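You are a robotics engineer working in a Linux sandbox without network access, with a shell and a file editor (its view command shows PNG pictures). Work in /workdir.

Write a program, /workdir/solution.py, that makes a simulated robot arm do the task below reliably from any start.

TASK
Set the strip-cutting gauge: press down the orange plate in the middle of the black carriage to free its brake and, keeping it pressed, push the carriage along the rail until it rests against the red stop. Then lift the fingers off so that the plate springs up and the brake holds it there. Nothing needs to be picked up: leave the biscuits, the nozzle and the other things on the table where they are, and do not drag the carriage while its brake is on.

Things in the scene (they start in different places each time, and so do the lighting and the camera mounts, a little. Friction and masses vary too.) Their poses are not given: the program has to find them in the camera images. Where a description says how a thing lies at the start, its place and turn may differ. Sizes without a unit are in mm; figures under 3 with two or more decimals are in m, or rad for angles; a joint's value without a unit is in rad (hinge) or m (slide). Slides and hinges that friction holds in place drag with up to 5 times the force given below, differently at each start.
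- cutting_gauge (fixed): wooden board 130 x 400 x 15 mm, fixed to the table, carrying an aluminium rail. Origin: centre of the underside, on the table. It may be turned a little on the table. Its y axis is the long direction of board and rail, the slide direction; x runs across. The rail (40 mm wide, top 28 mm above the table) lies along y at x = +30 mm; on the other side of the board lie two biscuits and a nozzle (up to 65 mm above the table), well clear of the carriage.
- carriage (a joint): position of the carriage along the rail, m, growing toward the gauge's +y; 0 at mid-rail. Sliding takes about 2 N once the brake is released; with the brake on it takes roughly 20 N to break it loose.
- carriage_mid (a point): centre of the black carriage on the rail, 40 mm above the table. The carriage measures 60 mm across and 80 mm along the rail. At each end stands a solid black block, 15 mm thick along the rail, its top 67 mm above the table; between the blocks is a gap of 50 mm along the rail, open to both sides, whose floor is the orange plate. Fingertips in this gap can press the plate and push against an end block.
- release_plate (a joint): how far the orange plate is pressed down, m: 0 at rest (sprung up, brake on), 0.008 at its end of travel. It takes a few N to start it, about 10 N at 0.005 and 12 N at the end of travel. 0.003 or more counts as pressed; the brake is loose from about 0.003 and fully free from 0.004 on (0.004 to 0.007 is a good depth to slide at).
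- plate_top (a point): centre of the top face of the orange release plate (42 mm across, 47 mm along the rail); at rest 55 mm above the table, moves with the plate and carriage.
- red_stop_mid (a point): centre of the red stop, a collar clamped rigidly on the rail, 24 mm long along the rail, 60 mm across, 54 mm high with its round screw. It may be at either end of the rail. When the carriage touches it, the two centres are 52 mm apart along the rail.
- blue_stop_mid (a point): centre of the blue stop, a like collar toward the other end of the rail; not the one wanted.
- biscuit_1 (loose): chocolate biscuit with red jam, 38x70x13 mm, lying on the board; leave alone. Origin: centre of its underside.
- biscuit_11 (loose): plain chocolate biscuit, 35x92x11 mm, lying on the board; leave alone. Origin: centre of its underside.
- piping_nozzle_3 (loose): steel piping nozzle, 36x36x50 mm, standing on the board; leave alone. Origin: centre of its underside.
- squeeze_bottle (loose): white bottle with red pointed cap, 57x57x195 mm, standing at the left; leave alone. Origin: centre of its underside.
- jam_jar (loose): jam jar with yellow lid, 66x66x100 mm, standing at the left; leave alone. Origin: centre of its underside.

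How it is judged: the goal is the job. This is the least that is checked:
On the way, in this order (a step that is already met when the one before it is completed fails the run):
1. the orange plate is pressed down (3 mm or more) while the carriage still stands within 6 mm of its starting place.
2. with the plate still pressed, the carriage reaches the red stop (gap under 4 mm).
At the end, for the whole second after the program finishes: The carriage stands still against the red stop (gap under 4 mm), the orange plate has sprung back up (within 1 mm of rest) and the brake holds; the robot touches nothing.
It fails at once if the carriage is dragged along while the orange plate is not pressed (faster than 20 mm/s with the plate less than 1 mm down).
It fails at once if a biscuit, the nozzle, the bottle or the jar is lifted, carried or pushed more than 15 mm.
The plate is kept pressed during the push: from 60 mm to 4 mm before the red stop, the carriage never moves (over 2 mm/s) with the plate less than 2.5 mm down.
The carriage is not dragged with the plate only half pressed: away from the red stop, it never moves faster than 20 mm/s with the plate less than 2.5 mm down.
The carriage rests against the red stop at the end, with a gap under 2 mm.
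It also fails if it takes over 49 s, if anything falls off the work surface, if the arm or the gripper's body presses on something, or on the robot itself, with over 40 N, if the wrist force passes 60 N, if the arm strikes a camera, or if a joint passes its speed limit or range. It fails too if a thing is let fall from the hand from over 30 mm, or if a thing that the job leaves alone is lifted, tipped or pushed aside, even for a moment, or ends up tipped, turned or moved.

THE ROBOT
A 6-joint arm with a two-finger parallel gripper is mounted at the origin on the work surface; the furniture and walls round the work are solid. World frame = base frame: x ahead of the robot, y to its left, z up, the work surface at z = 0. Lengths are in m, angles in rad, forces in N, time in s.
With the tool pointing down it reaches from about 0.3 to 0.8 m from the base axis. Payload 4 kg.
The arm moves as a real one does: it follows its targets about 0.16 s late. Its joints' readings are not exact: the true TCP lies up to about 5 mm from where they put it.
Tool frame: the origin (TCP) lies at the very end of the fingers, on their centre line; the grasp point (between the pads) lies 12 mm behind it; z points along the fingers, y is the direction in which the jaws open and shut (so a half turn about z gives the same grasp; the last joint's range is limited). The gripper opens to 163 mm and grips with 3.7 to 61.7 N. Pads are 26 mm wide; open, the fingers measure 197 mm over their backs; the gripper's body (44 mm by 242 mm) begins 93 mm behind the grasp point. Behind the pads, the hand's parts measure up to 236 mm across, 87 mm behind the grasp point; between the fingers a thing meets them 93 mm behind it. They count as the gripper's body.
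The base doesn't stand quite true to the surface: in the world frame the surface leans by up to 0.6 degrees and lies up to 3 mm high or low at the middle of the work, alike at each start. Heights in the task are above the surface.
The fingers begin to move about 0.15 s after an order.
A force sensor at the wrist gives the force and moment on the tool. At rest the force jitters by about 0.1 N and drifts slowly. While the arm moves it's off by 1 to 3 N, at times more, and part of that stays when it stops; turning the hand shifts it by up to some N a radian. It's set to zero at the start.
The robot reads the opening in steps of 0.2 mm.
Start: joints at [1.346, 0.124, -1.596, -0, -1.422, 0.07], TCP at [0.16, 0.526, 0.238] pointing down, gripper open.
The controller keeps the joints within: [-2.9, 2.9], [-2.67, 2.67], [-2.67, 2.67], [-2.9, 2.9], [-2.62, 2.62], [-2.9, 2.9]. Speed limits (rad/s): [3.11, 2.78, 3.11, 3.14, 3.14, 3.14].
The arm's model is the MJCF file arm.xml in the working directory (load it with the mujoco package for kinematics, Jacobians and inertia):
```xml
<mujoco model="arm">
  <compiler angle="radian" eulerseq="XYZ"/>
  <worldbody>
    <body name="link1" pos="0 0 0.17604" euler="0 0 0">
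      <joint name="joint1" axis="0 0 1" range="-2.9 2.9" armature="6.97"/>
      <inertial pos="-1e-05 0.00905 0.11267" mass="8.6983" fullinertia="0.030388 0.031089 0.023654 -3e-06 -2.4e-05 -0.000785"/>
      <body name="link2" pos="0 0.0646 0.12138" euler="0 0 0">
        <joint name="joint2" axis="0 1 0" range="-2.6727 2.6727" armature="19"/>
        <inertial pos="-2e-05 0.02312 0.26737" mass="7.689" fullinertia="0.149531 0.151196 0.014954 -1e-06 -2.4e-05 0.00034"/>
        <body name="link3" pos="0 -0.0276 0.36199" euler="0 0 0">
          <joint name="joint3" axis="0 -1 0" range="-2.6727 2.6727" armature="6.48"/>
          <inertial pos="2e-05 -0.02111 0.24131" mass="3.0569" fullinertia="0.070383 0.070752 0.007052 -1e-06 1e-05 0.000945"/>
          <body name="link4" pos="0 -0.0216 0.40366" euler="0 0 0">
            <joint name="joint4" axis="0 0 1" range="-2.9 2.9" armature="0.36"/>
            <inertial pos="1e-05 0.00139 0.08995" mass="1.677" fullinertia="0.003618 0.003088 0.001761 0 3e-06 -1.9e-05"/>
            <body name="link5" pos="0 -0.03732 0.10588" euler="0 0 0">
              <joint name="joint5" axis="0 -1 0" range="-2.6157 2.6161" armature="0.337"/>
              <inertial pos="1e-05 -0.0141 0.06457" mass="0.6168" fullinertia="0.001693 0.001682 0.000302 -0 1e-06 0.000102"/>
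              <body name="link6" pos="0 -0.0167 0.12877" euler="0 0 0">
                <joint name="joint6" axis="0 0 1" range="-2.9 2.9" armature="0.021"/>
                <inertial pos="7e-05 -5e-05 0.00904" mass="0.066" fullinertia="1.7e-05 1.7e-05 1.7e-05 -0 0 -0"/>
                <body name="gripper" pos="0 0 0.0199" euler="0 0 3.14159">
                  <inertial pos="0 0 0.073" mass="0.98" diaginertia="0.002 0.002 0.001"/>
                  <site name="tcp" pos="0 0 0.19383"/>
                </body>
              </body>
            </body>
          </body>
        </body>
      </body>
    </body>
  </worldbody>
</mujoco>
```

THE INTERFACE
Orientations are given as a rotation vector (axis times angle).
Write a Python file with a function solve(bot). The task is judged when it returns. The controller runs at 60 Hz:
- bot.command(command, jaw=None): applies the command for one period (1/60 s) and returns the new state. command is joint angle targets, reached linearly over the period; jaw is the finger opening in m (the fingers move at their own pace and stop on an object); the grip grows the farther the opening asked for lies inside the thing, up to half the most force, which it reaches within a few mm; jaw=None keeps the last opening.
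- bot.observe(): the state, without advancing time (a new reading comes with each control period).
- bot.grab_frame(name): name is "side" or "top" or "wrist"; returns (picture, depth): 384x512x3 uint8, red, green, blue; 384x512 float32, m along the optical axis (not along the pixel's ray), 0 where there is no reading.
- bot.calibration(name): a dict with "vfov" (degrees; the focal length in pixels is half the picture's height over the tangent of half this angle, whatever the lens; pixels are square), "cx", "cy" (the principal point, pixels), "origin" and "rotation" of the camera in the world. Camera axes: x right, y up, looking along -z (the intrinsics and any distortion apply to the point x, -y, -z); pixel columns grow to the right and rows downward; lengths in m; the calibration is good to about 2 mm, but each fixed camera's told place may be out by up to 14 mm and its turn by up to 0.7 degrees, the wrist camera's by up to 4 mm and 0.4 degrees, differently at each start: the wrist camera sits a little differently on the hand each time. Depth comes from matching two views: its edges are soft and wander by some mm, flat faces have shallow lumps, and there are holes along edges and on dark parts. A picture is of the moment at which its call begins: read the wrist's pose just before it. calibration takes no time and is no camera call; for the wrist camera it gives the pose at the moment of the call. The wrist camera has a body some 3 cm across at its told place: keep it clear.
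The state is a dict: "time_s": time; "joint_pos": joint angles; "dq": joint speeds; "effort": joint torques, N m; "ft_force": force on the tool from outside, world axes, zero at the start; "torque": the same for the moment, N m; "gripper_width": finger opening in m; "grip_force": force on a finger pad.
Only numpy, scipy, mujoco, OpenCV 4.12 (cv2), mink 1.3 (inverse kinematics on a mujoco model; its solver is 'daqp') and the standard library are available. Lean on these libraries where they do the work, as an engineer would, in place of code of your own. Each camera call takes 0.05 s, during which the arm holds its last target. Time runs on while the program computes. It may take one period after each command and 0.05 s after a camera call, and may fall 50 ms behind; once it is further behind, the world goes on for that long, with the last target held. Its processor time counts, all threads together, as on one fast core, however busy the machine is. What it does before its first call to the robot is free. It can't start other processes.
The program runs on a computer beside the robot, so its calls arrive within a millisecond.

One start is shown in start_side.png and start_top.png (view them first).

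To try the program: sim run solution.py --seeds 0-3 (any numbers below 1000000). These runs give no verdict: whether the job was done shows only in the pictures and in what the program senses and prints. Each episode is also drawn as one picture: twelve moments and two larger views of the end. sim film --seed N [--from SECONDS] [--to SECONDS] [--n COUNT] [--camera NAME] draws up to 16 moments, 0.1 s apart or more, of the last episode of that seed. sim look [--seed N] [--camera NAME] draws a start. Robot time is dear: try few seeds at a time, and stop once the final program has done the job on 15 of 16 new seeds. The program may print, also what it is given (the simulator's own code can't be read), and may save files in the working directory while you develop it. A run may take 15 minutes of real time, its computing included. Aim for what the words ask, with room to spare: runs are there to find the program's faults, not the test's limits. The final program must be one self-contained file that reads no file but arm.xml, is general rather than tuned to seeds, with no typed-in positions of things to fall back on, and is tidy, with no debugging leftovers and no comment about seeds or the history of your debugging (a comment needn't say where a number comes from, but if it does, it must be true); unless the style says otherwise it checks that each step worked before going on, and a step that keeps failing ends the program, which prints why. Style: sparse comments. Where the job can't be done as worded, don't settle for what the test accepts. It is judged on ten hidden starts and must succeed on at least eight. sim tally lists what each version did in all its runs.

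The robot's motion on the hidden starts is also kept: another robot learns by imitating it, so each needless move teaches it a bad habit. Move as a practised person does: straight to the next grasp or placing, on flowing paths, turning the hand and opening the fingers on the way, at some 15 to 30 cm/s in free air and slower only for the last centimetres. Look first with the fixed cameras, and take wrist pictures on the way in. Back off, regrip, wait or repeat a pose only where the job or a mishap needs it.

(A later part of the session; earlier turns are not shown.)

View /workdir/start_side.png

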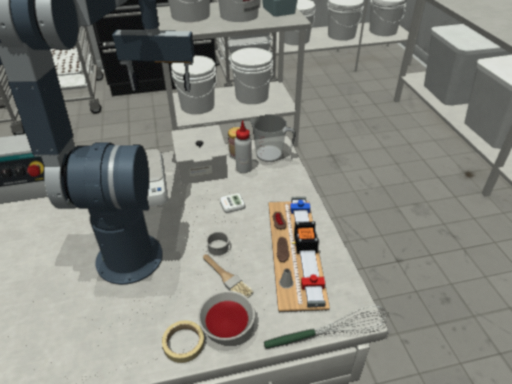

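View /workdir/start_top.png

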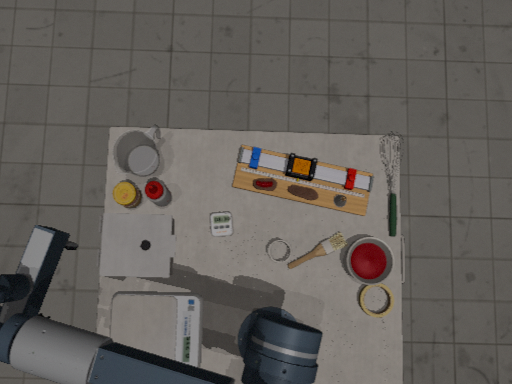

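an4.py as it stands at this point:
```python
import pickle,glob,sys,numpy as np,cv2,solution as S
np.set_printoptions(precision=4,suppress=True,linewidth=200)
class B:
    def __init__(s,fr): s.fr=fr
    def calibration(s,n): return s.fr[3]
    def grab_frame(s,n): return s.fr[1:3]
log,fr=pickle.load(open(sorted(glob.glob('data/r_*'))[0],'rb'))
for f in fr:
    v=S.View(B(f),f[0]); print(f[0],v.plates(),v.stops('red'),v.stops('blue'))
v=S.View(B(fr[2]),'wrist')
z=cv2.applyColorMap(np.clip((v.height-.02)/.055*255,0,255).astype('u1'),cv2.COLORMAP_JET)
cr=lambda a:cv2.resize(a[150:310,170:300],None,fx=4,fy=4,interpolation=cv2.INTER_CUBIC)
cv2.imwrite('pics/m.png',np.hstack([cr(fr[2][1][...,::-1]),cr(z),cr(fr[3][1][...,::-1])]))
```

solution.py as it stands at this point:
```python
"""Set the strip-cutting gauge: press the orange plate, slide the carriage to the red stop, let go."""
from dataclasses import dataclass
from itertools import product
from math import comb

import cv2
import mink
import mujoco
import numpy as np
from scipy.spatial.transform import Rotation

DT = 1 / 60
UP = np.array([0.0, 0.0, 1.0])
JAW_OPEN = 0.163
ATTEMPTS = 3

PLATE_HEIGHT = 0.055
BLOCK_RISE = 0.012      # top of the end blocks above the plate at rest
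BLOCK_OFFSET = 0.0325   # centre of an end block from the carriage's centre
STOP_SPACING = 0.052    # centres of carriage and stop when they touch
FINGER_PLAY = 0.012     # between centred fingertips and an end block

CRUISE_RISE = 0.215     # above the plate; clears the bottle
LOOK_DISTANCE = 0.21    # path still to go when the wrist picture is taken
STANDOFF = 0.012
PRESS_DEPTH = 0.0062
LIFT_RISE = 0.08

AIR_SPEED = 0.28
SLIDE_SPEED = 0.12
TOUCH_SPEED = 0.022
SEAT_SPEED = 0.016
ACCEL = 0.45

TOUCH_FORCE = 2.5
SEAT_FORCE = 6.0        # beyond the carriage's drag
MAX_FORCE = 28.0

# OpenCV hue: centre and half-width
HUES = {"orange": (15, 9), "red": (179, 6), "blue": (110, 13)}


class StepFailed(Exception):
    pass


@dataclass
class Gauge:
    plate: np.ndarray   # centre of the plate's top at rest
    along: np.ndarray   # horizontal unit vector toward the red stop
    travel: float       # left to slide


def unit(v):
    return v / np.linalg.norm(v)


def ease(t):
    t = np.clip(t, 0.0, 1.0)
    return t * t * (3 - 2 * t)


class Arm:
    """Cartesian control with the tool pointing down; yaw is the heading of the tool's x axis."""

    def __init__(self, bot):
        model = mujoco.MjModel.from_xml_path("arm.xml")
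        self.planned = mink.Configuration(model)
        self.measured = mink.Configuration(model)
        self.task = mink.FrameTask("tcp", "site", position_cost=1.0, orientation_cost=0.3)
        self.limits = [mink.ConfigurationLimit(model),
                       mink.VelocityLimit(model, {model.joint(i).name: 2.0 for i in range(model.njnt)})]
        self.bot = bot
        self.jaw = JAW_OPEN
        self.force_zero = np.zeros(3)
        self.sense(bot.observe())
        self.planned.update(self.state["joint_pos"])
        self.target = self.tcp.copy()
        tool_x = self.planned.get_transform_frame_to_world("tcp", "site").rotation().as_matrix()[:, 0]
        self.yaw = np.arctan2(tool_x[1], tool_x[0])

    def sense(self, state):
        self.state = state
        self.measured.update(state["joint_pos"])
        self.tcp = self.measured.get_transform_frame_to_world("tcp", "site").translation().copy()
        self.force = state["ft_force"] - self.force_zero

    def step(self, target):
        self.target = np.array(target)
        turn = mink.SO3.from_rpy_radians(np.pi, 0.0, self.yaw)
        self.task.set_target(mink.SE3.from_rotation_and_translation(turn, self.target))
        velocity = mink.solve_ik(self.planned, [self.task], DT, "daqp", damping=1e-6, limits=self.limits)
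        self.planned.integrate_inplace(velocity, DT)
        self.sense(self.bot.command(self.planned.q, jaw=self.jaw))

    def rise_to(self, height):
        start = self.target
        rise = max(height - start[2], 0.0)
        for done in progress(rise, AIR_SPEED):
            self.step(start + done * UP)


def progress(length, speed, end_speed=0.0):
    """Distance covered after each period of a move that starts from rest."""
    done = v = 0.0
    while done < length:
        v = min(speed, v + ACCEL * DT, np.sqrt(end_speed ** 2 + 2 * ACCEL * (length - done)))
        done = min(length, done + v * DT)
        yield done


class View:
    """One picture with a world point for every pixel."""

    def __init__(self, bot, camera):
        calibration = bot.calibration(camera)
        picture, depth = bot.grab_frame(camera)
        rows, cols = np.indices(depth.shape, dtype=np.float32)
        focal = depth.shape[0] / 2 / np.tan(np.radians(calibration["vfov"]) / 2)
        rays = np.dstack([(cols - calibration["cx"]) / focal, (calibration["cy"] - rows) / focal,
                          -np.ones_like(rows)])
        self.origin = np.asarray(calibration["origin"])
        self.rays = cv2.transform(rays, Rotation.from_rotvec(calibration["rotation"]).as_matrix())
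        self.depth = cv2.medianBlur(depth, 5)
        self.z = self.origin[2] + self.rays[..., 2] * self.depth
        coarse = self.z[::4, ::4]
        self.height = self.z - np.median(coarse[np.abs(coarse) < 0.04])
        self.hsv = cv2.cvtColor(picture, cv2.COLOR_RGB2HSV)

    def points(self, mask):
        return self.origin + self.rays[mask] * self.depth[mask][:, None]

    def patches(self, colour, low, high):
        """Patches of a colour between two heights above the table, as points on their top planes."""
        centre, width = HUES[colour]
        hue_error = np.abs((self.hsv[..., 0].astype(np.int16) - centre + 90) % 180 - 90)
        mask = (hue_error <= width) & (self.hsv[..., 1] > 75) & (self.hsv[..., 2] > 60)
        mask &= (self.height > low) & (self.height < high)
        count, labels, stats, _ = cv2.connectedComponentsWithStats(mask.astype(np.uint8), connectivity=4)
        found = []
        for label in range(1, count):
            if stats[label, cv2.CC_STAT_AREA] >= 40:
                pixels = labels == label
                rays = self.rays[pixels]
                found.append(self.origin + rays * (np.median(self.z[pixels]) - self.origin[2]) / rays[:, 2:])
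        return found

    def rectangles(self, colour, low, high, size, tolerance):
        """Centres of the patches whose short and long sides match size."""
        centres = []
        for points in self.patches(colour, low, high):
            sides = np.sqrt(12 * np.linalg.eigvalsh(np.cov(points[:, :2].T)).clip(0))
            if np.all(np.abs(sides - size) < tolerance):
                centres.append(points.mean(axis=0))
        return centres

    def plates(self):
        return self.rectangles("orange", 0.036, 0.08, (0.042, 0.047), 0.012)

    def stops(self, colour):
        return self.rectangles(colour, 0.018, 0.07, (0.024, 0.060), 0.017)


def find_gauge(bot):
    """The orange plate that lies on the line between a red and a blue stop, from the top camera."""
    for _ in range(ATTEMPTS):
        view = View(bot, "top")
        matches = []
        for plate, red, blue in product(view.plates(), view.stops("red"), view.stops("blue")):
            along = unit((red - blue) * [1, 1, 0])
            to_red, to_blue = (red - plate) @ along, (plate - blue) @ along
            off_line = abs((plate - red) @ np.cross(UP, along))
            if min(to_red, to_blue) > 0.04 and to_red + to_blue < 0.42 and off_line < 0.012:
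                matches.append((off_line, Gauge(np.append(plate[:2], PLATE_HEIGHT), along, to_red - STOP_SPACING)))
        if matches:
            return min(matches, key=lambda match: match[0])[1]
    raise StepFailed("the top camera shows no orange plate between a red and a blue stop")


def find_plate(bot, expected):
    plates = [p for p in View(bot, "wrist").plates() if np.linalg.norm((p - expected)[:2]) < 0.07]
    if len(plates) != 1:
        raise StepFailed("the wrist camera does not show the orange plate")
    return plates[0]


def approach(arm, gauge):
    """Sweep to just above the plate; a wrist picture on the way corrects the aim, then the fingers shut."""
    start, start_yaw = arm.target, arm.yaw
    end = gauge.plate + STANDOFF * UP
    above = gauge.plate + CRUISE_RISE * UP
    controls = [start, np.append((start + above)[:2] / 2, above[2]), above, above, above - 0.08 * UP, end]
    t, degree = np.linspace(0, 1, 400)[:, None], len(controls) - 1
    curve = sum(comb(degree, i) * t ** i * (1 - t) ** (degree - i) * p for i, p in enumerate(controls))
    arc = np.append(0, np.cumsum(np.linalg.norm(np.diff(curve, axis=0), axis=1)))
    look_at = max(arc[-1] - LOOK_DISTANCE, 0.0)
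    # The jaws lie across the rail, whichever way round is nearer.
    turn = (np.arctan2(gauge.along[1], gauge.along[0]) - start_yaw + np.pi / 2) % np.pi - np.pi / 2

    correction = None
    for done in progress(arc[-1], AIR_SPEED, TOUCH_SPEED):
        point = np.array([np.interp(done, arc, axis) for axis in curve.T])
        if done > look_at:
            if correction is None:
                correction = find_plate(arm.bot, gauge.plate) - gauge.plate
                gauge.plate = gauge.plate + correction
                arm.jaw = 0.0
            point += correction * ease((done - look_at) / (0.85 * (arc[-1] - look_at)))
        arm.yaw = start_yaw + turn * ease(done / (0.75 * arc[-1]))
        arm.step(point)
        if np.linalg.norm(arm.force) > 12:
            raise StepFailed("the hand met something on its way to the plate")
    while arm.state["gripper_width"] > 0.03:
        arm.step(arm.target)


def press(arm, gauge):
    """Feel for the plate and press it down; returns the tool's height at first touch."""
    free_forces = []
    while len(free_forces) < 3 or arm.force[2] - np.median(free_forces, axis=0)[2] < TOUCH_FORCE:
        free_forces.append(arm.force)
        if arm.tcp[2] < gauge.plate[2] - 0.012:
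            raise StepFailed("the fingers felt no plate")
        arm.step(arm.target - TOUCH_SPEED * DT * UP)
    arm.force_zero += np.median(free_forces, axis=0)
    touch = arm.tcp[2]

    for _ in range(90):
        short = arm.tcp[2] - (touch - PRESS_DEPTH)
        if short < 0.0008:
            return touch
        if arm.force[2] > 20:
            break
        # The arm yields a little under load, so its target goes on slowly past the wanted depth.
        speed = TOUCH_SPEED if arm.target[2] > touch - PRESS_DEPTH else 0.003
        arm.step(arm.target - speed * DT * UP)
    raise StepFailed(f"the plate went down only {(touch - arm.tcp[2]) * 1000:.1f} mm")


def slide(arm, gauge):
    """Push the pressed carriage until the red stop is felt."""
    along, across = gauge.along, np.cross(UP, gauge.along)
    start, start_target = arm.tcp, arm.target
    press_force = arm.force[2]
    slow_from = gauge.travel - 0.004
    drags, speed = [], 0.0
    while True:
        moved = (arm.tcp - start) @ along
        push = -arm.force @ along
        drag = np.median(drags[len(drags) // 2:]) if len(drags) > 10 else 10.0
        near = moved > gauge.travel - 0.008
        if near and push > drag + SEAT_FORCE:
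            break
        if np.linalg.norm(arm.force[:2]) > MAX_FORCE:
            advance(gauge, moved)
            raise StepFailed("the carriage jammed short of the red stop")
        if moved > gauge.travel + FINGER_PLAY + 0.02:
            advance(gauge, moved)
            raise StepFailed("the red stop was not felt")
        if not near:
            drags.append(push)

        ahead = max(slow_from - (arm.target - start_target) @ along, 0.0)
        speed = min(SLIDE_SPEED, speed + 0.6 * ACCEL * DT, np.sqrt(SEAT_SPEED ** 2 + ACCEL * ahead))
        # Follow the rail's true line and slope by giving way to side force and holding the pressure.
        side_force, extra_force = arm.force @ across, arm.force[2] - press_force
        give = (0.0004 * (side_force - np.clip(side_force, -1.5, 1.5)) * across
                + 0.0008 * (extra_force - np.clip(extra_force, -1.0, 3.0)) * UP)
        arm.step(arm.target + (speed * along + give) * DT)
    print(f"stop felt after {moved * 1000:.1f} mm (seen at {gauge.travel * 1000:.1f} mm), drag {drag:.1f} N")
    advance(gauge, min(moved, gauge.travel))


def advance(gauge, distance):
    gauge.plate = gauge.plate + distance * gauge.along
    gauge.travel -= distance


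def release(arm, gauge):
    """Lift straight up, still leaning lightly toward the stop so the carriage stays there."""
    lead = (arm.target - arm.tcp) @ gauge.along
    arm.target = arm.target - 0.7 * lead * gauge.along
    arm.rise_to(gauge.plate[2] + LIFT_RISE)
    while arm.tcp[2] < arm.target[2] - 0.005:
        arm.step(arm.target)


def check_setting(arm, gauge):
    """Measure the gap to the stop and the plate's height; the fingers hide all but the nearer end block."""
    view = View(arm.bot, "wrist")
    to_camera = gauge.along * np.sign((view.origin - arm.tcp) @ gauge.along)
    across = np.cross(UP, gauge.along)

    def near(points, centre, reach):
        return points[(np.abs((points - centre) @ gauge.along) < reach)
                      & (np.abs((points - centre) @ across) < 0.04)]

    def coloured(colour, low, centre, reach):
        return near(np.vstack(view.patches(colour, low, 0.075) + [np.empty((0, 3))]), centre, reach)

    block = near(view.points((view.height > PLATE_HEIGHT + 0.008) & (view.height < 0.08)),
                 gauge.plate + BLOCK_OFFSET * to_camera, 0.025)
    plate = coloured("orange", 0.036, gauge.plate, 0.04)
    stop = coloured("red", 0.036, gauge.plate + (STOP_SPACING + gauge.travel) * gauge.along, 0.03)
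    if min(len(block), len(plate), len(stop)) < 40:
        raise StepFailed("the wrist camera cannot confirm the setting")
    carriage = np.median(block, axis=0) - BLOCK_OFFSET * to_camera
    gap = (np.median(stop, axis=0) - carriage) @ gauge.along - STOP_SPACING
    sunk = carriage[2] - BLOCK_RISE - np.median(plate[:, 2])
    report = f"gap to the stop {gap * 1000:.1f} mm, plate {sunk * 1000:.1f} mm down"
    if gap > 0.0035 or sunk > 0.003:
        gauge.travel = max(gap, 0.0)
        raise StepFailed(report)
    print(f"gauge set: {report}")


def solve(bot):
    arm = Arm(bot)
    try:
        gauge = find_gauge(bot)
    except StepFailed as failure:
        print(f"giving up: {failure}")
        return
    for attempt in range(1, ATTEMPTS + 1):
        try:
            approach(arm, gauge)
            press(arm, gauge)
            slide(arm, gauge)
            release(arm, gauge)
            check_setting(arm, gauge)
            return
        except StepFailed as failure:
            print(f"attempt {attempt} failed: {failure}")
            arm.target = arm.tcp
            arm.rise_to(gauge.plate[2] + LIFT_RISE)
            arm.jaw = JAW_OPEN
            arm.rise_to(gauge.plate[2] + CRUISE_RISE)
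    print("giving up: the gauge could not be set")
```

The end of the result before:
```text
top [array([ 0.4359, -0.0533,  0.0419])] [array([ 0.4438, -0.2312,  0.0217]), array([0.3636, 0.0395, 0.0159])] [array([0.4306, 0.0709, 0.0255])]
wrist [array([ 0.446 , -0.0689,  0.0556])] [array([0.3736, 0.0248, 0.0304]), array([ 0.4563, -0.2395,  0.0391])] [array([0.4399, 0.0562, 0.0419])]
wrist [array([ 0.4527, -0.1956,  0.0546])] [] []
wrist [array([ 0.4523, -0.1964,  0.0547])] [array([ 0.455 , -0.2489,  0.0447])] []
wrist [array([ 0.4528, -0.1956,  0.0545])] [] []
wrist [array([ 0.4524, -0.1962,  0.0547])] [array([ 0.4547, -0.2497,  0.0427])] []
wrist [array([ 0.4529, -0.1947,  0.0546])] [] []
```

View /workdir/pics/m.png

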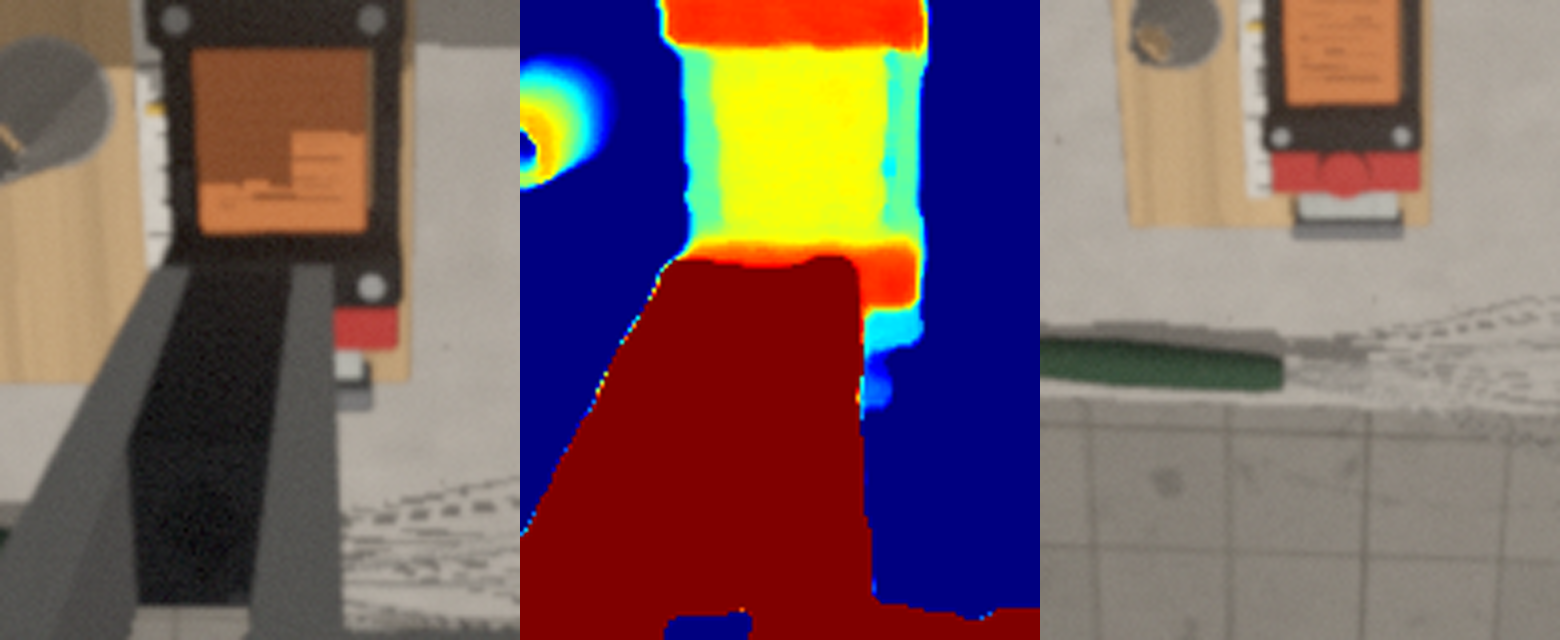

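```bash
cd /workdir; python - <<'E'
s=open('solution.py').read()
def rep(a,b):
    global s
    assert s.count(a)==1,a
    s=s.replace(a,b)
rep("FINGER_PLAY =","STOP_LENGTH = 0.024\nFINGER_PLAY =")
rep("STANDOFF = 0.012\nPRESS_DEPTH = 0.0062","STANDOFF = 0.010\nPRESS_DEPTH = 0.006\nFREE_DEPTH = 0.0045     # the brake is fully off by here")
rep('''    def rise_to(self''','''    def hold_until(self, condition, complaint):
        for _ in range(round(1.5 / DT)):
            if condition():
                return
            self.step(self.target)
        raise StepFailed(complaint)

    def rise_to(self''')
rep('''    while arm.state["gripper_width"] > 0.03:
        arm.step(arm.target)
''','''    arm.hold_until(lambda: arm.state["gripper_width"] < 0.03, "the fingers did not shut")
''')
rep('''    while arm.tcp[2] < arm.target[2] - 0.005:
        arm.step(arm.target)
''','''    arm.hold_until(lambda: arm.tcp[2] > arm.target[2] - 0.008, "the hand did not lift off")
''')
rep('''        short = arm.tcp[2] - (touch - PRESS_DEPTH)
        if short < 0.0008:
''','''        if touch - arm.tcp[2] > FREE_DEPTH:
''')
rep('''        # The arm yields a little under load, so its target goes on slowly past the wanted depth.
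        speed = TOUCH_SPEED if arm.target[2] > touch - PRESS_DEPTH else 0.003
''','''        # The arm yields a little under load, so its target may creep on past the wanted depth.
        speed = TOUCH_SPEED if arm.target[2] > touch - PRESS_DEPTH else 0.001
''')
rep("def slide(arm, gauge):","def slide(arm, gauge, touch):")
rep("    press_force = arm.force[2]\n","    press_force, level = arm.force[2], touch - PRESS_DEPTH\n")
rep('''        # Follow the rail's true line and slope by giving way to side force and holding the pressure.
        side_force, extra_force = arm.force @ across, arm.force[2] - press_force
        give = (0.0004 * (side_force - np.clip(side_force, -1.5, 1.5)) * across
                + 0.0008 * (extra_force - np.clip(extra_force, -1.0, 3.0)) * UP)
        arm.step(arm.target + (speed * along + give) * DT)
''','''        # Follow the rail's true line and slope: give way to side force, and to a plate that eases off or bottoms.
        sideways = 0.0004 * excess(arm.force @ across, -1.5, 1.5)
        level += 0.0008 * excess(arm.force[2] - press_force, -1.0, 4.0) * DT
        climb = 2.0 * (level - arm.tcp[2])
        arm.step(arm.target + (speed * along + sideways * across + climb * UP) * DT)
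''')
rep('''class Arm:''','''def excess(value, low, high):
    return value - np.clip(value, low, high)


class Arm:''')
rep('''    gap = (np.median(stop, axis=0) - carriage) @ gauge.along - STOP_SPACING
''','''    # The carriage may hide the stop's near half, so its far edge is measured.
    gap = np.percentile((stop - carriage) @ gauge.along, 98) - STOP_LENGTH / 2 - STOP_SPACING
''')
rep('''            press(arm, gauge)
            slide(arm, gauge)
''','''            touch = press(arm, gauge)
            slide(arm, gauge, touch)
''')
rep('''            arm.target = arm.tcp
''','''            if np.linalg.norm(arm.force) > 2 * TOUCH_FORCE:
                arm.target = arm.tcp
''')
rep('''                matches.append((off_line, Gauge(np.append(plate[:2], PLATE_HEIGHT), along, to_red - STOP_SPACING)))
''','''                gauge = Gauge(np.append(plate[:2], PLATE_HEIGHT), along, to_red - STOP_SPACING)
                matches.append((off_line, gauge))
''')
open('solution.py','w').write(s)
E
cat > summ.py <<'E'
import pickle,glob,sys,numpy as np,mujoco,cv2
np.set_printoptions(precision=1,suppress=True,linewidth=200,floatmode='fixed')
m=mujoco.MjModel.from_xml_path('arm.xml');dd=mujoco.MjData(m)
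def fk(q):
    dd.qpos[:]=q;mujoco.mj_kinematics(m,dd);return dd.site_xpos[0].copy()
ims=[]
for fn in sorted(glob.glob('data/r_*'))[-int(sys.argv[1]):]:
    log,fr=pickle.load(open(fn,'rb'))
    ph=np.array([l[0] for l in log]);P=np.array([fk(l[2]['joint_pos']) for l in log])*1e3;F=np.array([l[2]['ft_force'] for l in log]);t=np.array([l[2]['time_s'] for l in log])
    i0=np.where((ph=='press')&(F[:,2]>2.5))[0][0]; sl=np.where(ph=='slide')[0]
    k=np.linspace(sl[0],sl[-1],12).astype(int)
    print(fn,'press creep s',round(t[i0]-t[ph=='press'][0],2),'touch z',P[i0,2].round(1),'end',t[-1].round(1),'stalls',np.round(np.diff(t)[np.diff(t)>.02],3).tolist())
    print(' moved',np.linalg.norm(P[k,:2]-P[i0,:2],axis=1));print(' depth',P[i0,2]-P[k,2]);print(' Fz   ',F[k,2]);print(' Fh   ',np.linalg.norm(F[k,:2],axis=1))
    ims.append(np.vstack([fr[1][1][...,::-1],fr[-1][1][...,::-1]])[:,80:430])
cv2.imwrite('pics/m.png',np.hstack(ims))
E
cat solution.py wrap.txt > dbg.py; sim run dbg.py --seeds 2-6; python summ.py 5
```

View /workdir/pics/m.png

```text
seed 2: ran (8.22 s)
  peaks (forces smoothed over 0.04 s; joint_speed as a share of its limit): {'wrist_N': 13.41, 'joint_speed': 0.31}
  printed:
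    stop felt after 91.6 mm (seen at 91.6 mm), drag 2.7 N
    gauge set: gap to the stop -2.8 mm, plate -0.3 mm down
seed 3: ran (9.62 s)
  peaks (forces smoothed over 0.04 s; joint_speed as a share of its limit): {'wrist_N': 18.34, 'joint_speed': 0.26}
  printed:
    stop felt after 126.7 mm (seen at 111.5 mm), drag 7.7 N
    gauge set: gap to the stop -2.0 mm, plate -0.1 mm down
seed 4: ran (9.47 s)
  peaks (forces smoothed over 0.04 s; joint_speed as a share of its limit): {'wrist_N': 18.89, 'joint_speed': 0.28}
  printed:
    stop felt after 115.9 mm (seen at 101.1 mm), drag 5.3 N
    gauge set: gap to the stop -1.7 mm, plate -0.3 mm down
seed 5: ran (8.22 s)
  peaks (forces smoothed over 0.04 s; joint_speed as a share of its limit): {'wrist_N': 17.31, 'joint_speed': 0.3}
  printed:
    stop felt after 67.9 mm (seen at 60.7 mm), drag 5.6 N
    gauge set: gap to the stop -0.4 mm, plate -0.4 mm down
seed 6: ran (8.85 s)
  peaks (forces smoothed over 0.04 s; joint_speed as a share of its limit): {'wrist_N': 29.73, 'joint_speed': 0.36}
  printed:
    stop felt after 83.5 mm (seen at 72.1 mm), drag 6.7 N
    gauge set: gap to the stop -1.1 mm, plate -0.5 mm down
seed 2 drawn, picture: /workdir/pics/film_9_2.png
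seed 3 drawn, picture: /workdir/pics/film_9_3.png
seed 4 drawn, picture: /workdir/pics/film_9_4.png
seed 5 drawn, picture: /workdir/pics/film_9_5.png
seed 6 drawn, picture: /workdir/pics/film_9_6.png
5 run
data/r_1799213990002393780.pkl press creep s 0.58 touch z 54.3 end 6.9 stalls [0.067]
 moved [ 0.2  0.5  5.2 17.3 32.8 47.0 54.9 58.3 60.7 62.9 65.5 68.1]
 depth [4.8 5.5 5.8 6.1 6.1 6.7 7.1 7.0 6.9 6.8 6.5 6.4]
 Fz    [10.3  9.9 10.2 10.8 10.7  9.8 10.5 10.3 10.3 10.1 10.4  8.8]
 Fh    [ 2.7  6.6  7.5  7.3  6.8  5.8  7.4  6.3  6.2  9.3  9.1 14.5]
data/r_1799213990464818821.pkl press creep s 0.55 touch z 54.4 end 6.9 stalls [0.067]
 moved [ 0.3  0.4  2.3 12.0 27.6 45.4 64.0 76.3 83.4 86.7 89.1 91.6]
 depth [4.7 5.5 6.5 7.1 7.2 7.0 6.7 6.6 6.4 6.2 6.1 6.1]
 Fz    [10.0 10.0 11.1  9.6  9.5  8.6  9.0  8.7  9.7  9.5  9.3  9.4]
 Fh    [2.3 2.6 4.1 4.8 3.4 3.0 3.3 3.4 2.9 2.8 2.5 9.7]
data/r_1799213990973485235.pkl press creep s 0.52 touch z 54.4 end 8.1 stalls [0.067]
 moved [  0.2   0.6  16.0  44.7  73.3  90.8  96.7 100.7 104.1 107.9 111.8 116.0]
 depth [4.7 5.6 6.9 6.9 6.4 6.3 6.1 6.0 6.2 6.3 6.3 6.2]
 Fz    [ 9.8 10.1  9.4  9.4  9.0  9.3  8.7  9.0  9.1  9.2  9.3 10.6]
 Fh    [ 2.6  4.9  6.5  6.2  6.3  5.8  6.0  5.5  9.5  9.6  9.4 15.3]
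data/r_1799213991453605368.pkl press creep s 0.67 touch z 54.6 end 8.3 stalls [0.067]
 moved [  0.2   0.5  17.3  46.4  77.8  99.1 105.9 110.1 114.3 118.3 122.5 126.7]
 depth [4.7 5.4 5.8 6.8 7.4 7.0 6.5 6.2 6.1 6.1 6.1 6.1]
 Fz    [10.2  9.5 10.2 11.2 10.0  9.1  8.5  9.2  9.4  8.8  8.7 10.5]
 Fh    [ 2.6  8.5  8.1  8.2  7.7  7.2  7.4  7.6  9.0  8.4  8.4 15.1]
data/r_1799213997371257351.pkl press creep s 0.73 touch z 54.3 end 7.5 stalls [0.067]
 moved [ 0.2  0.6  8.5 25.5 47.5 62.2 68.0 71.3 74.3 77.2 80.4 83.5]
 depth [4.8 5.6 7.2 6.8 6.2 6.1 6.1 6.1 6.1 6.1 6.1 6.1]
 Fz    [ 9.9 10.2 10.5 10.2  8.8  9.3  9.4  9.2  9.1  9.5  9.3  8.2]
 Fh    [ 2.8  7.9  7.2  7.2  6.4  6.3  6.1  6.3  8.1  8.2  8.3 14.5]
```

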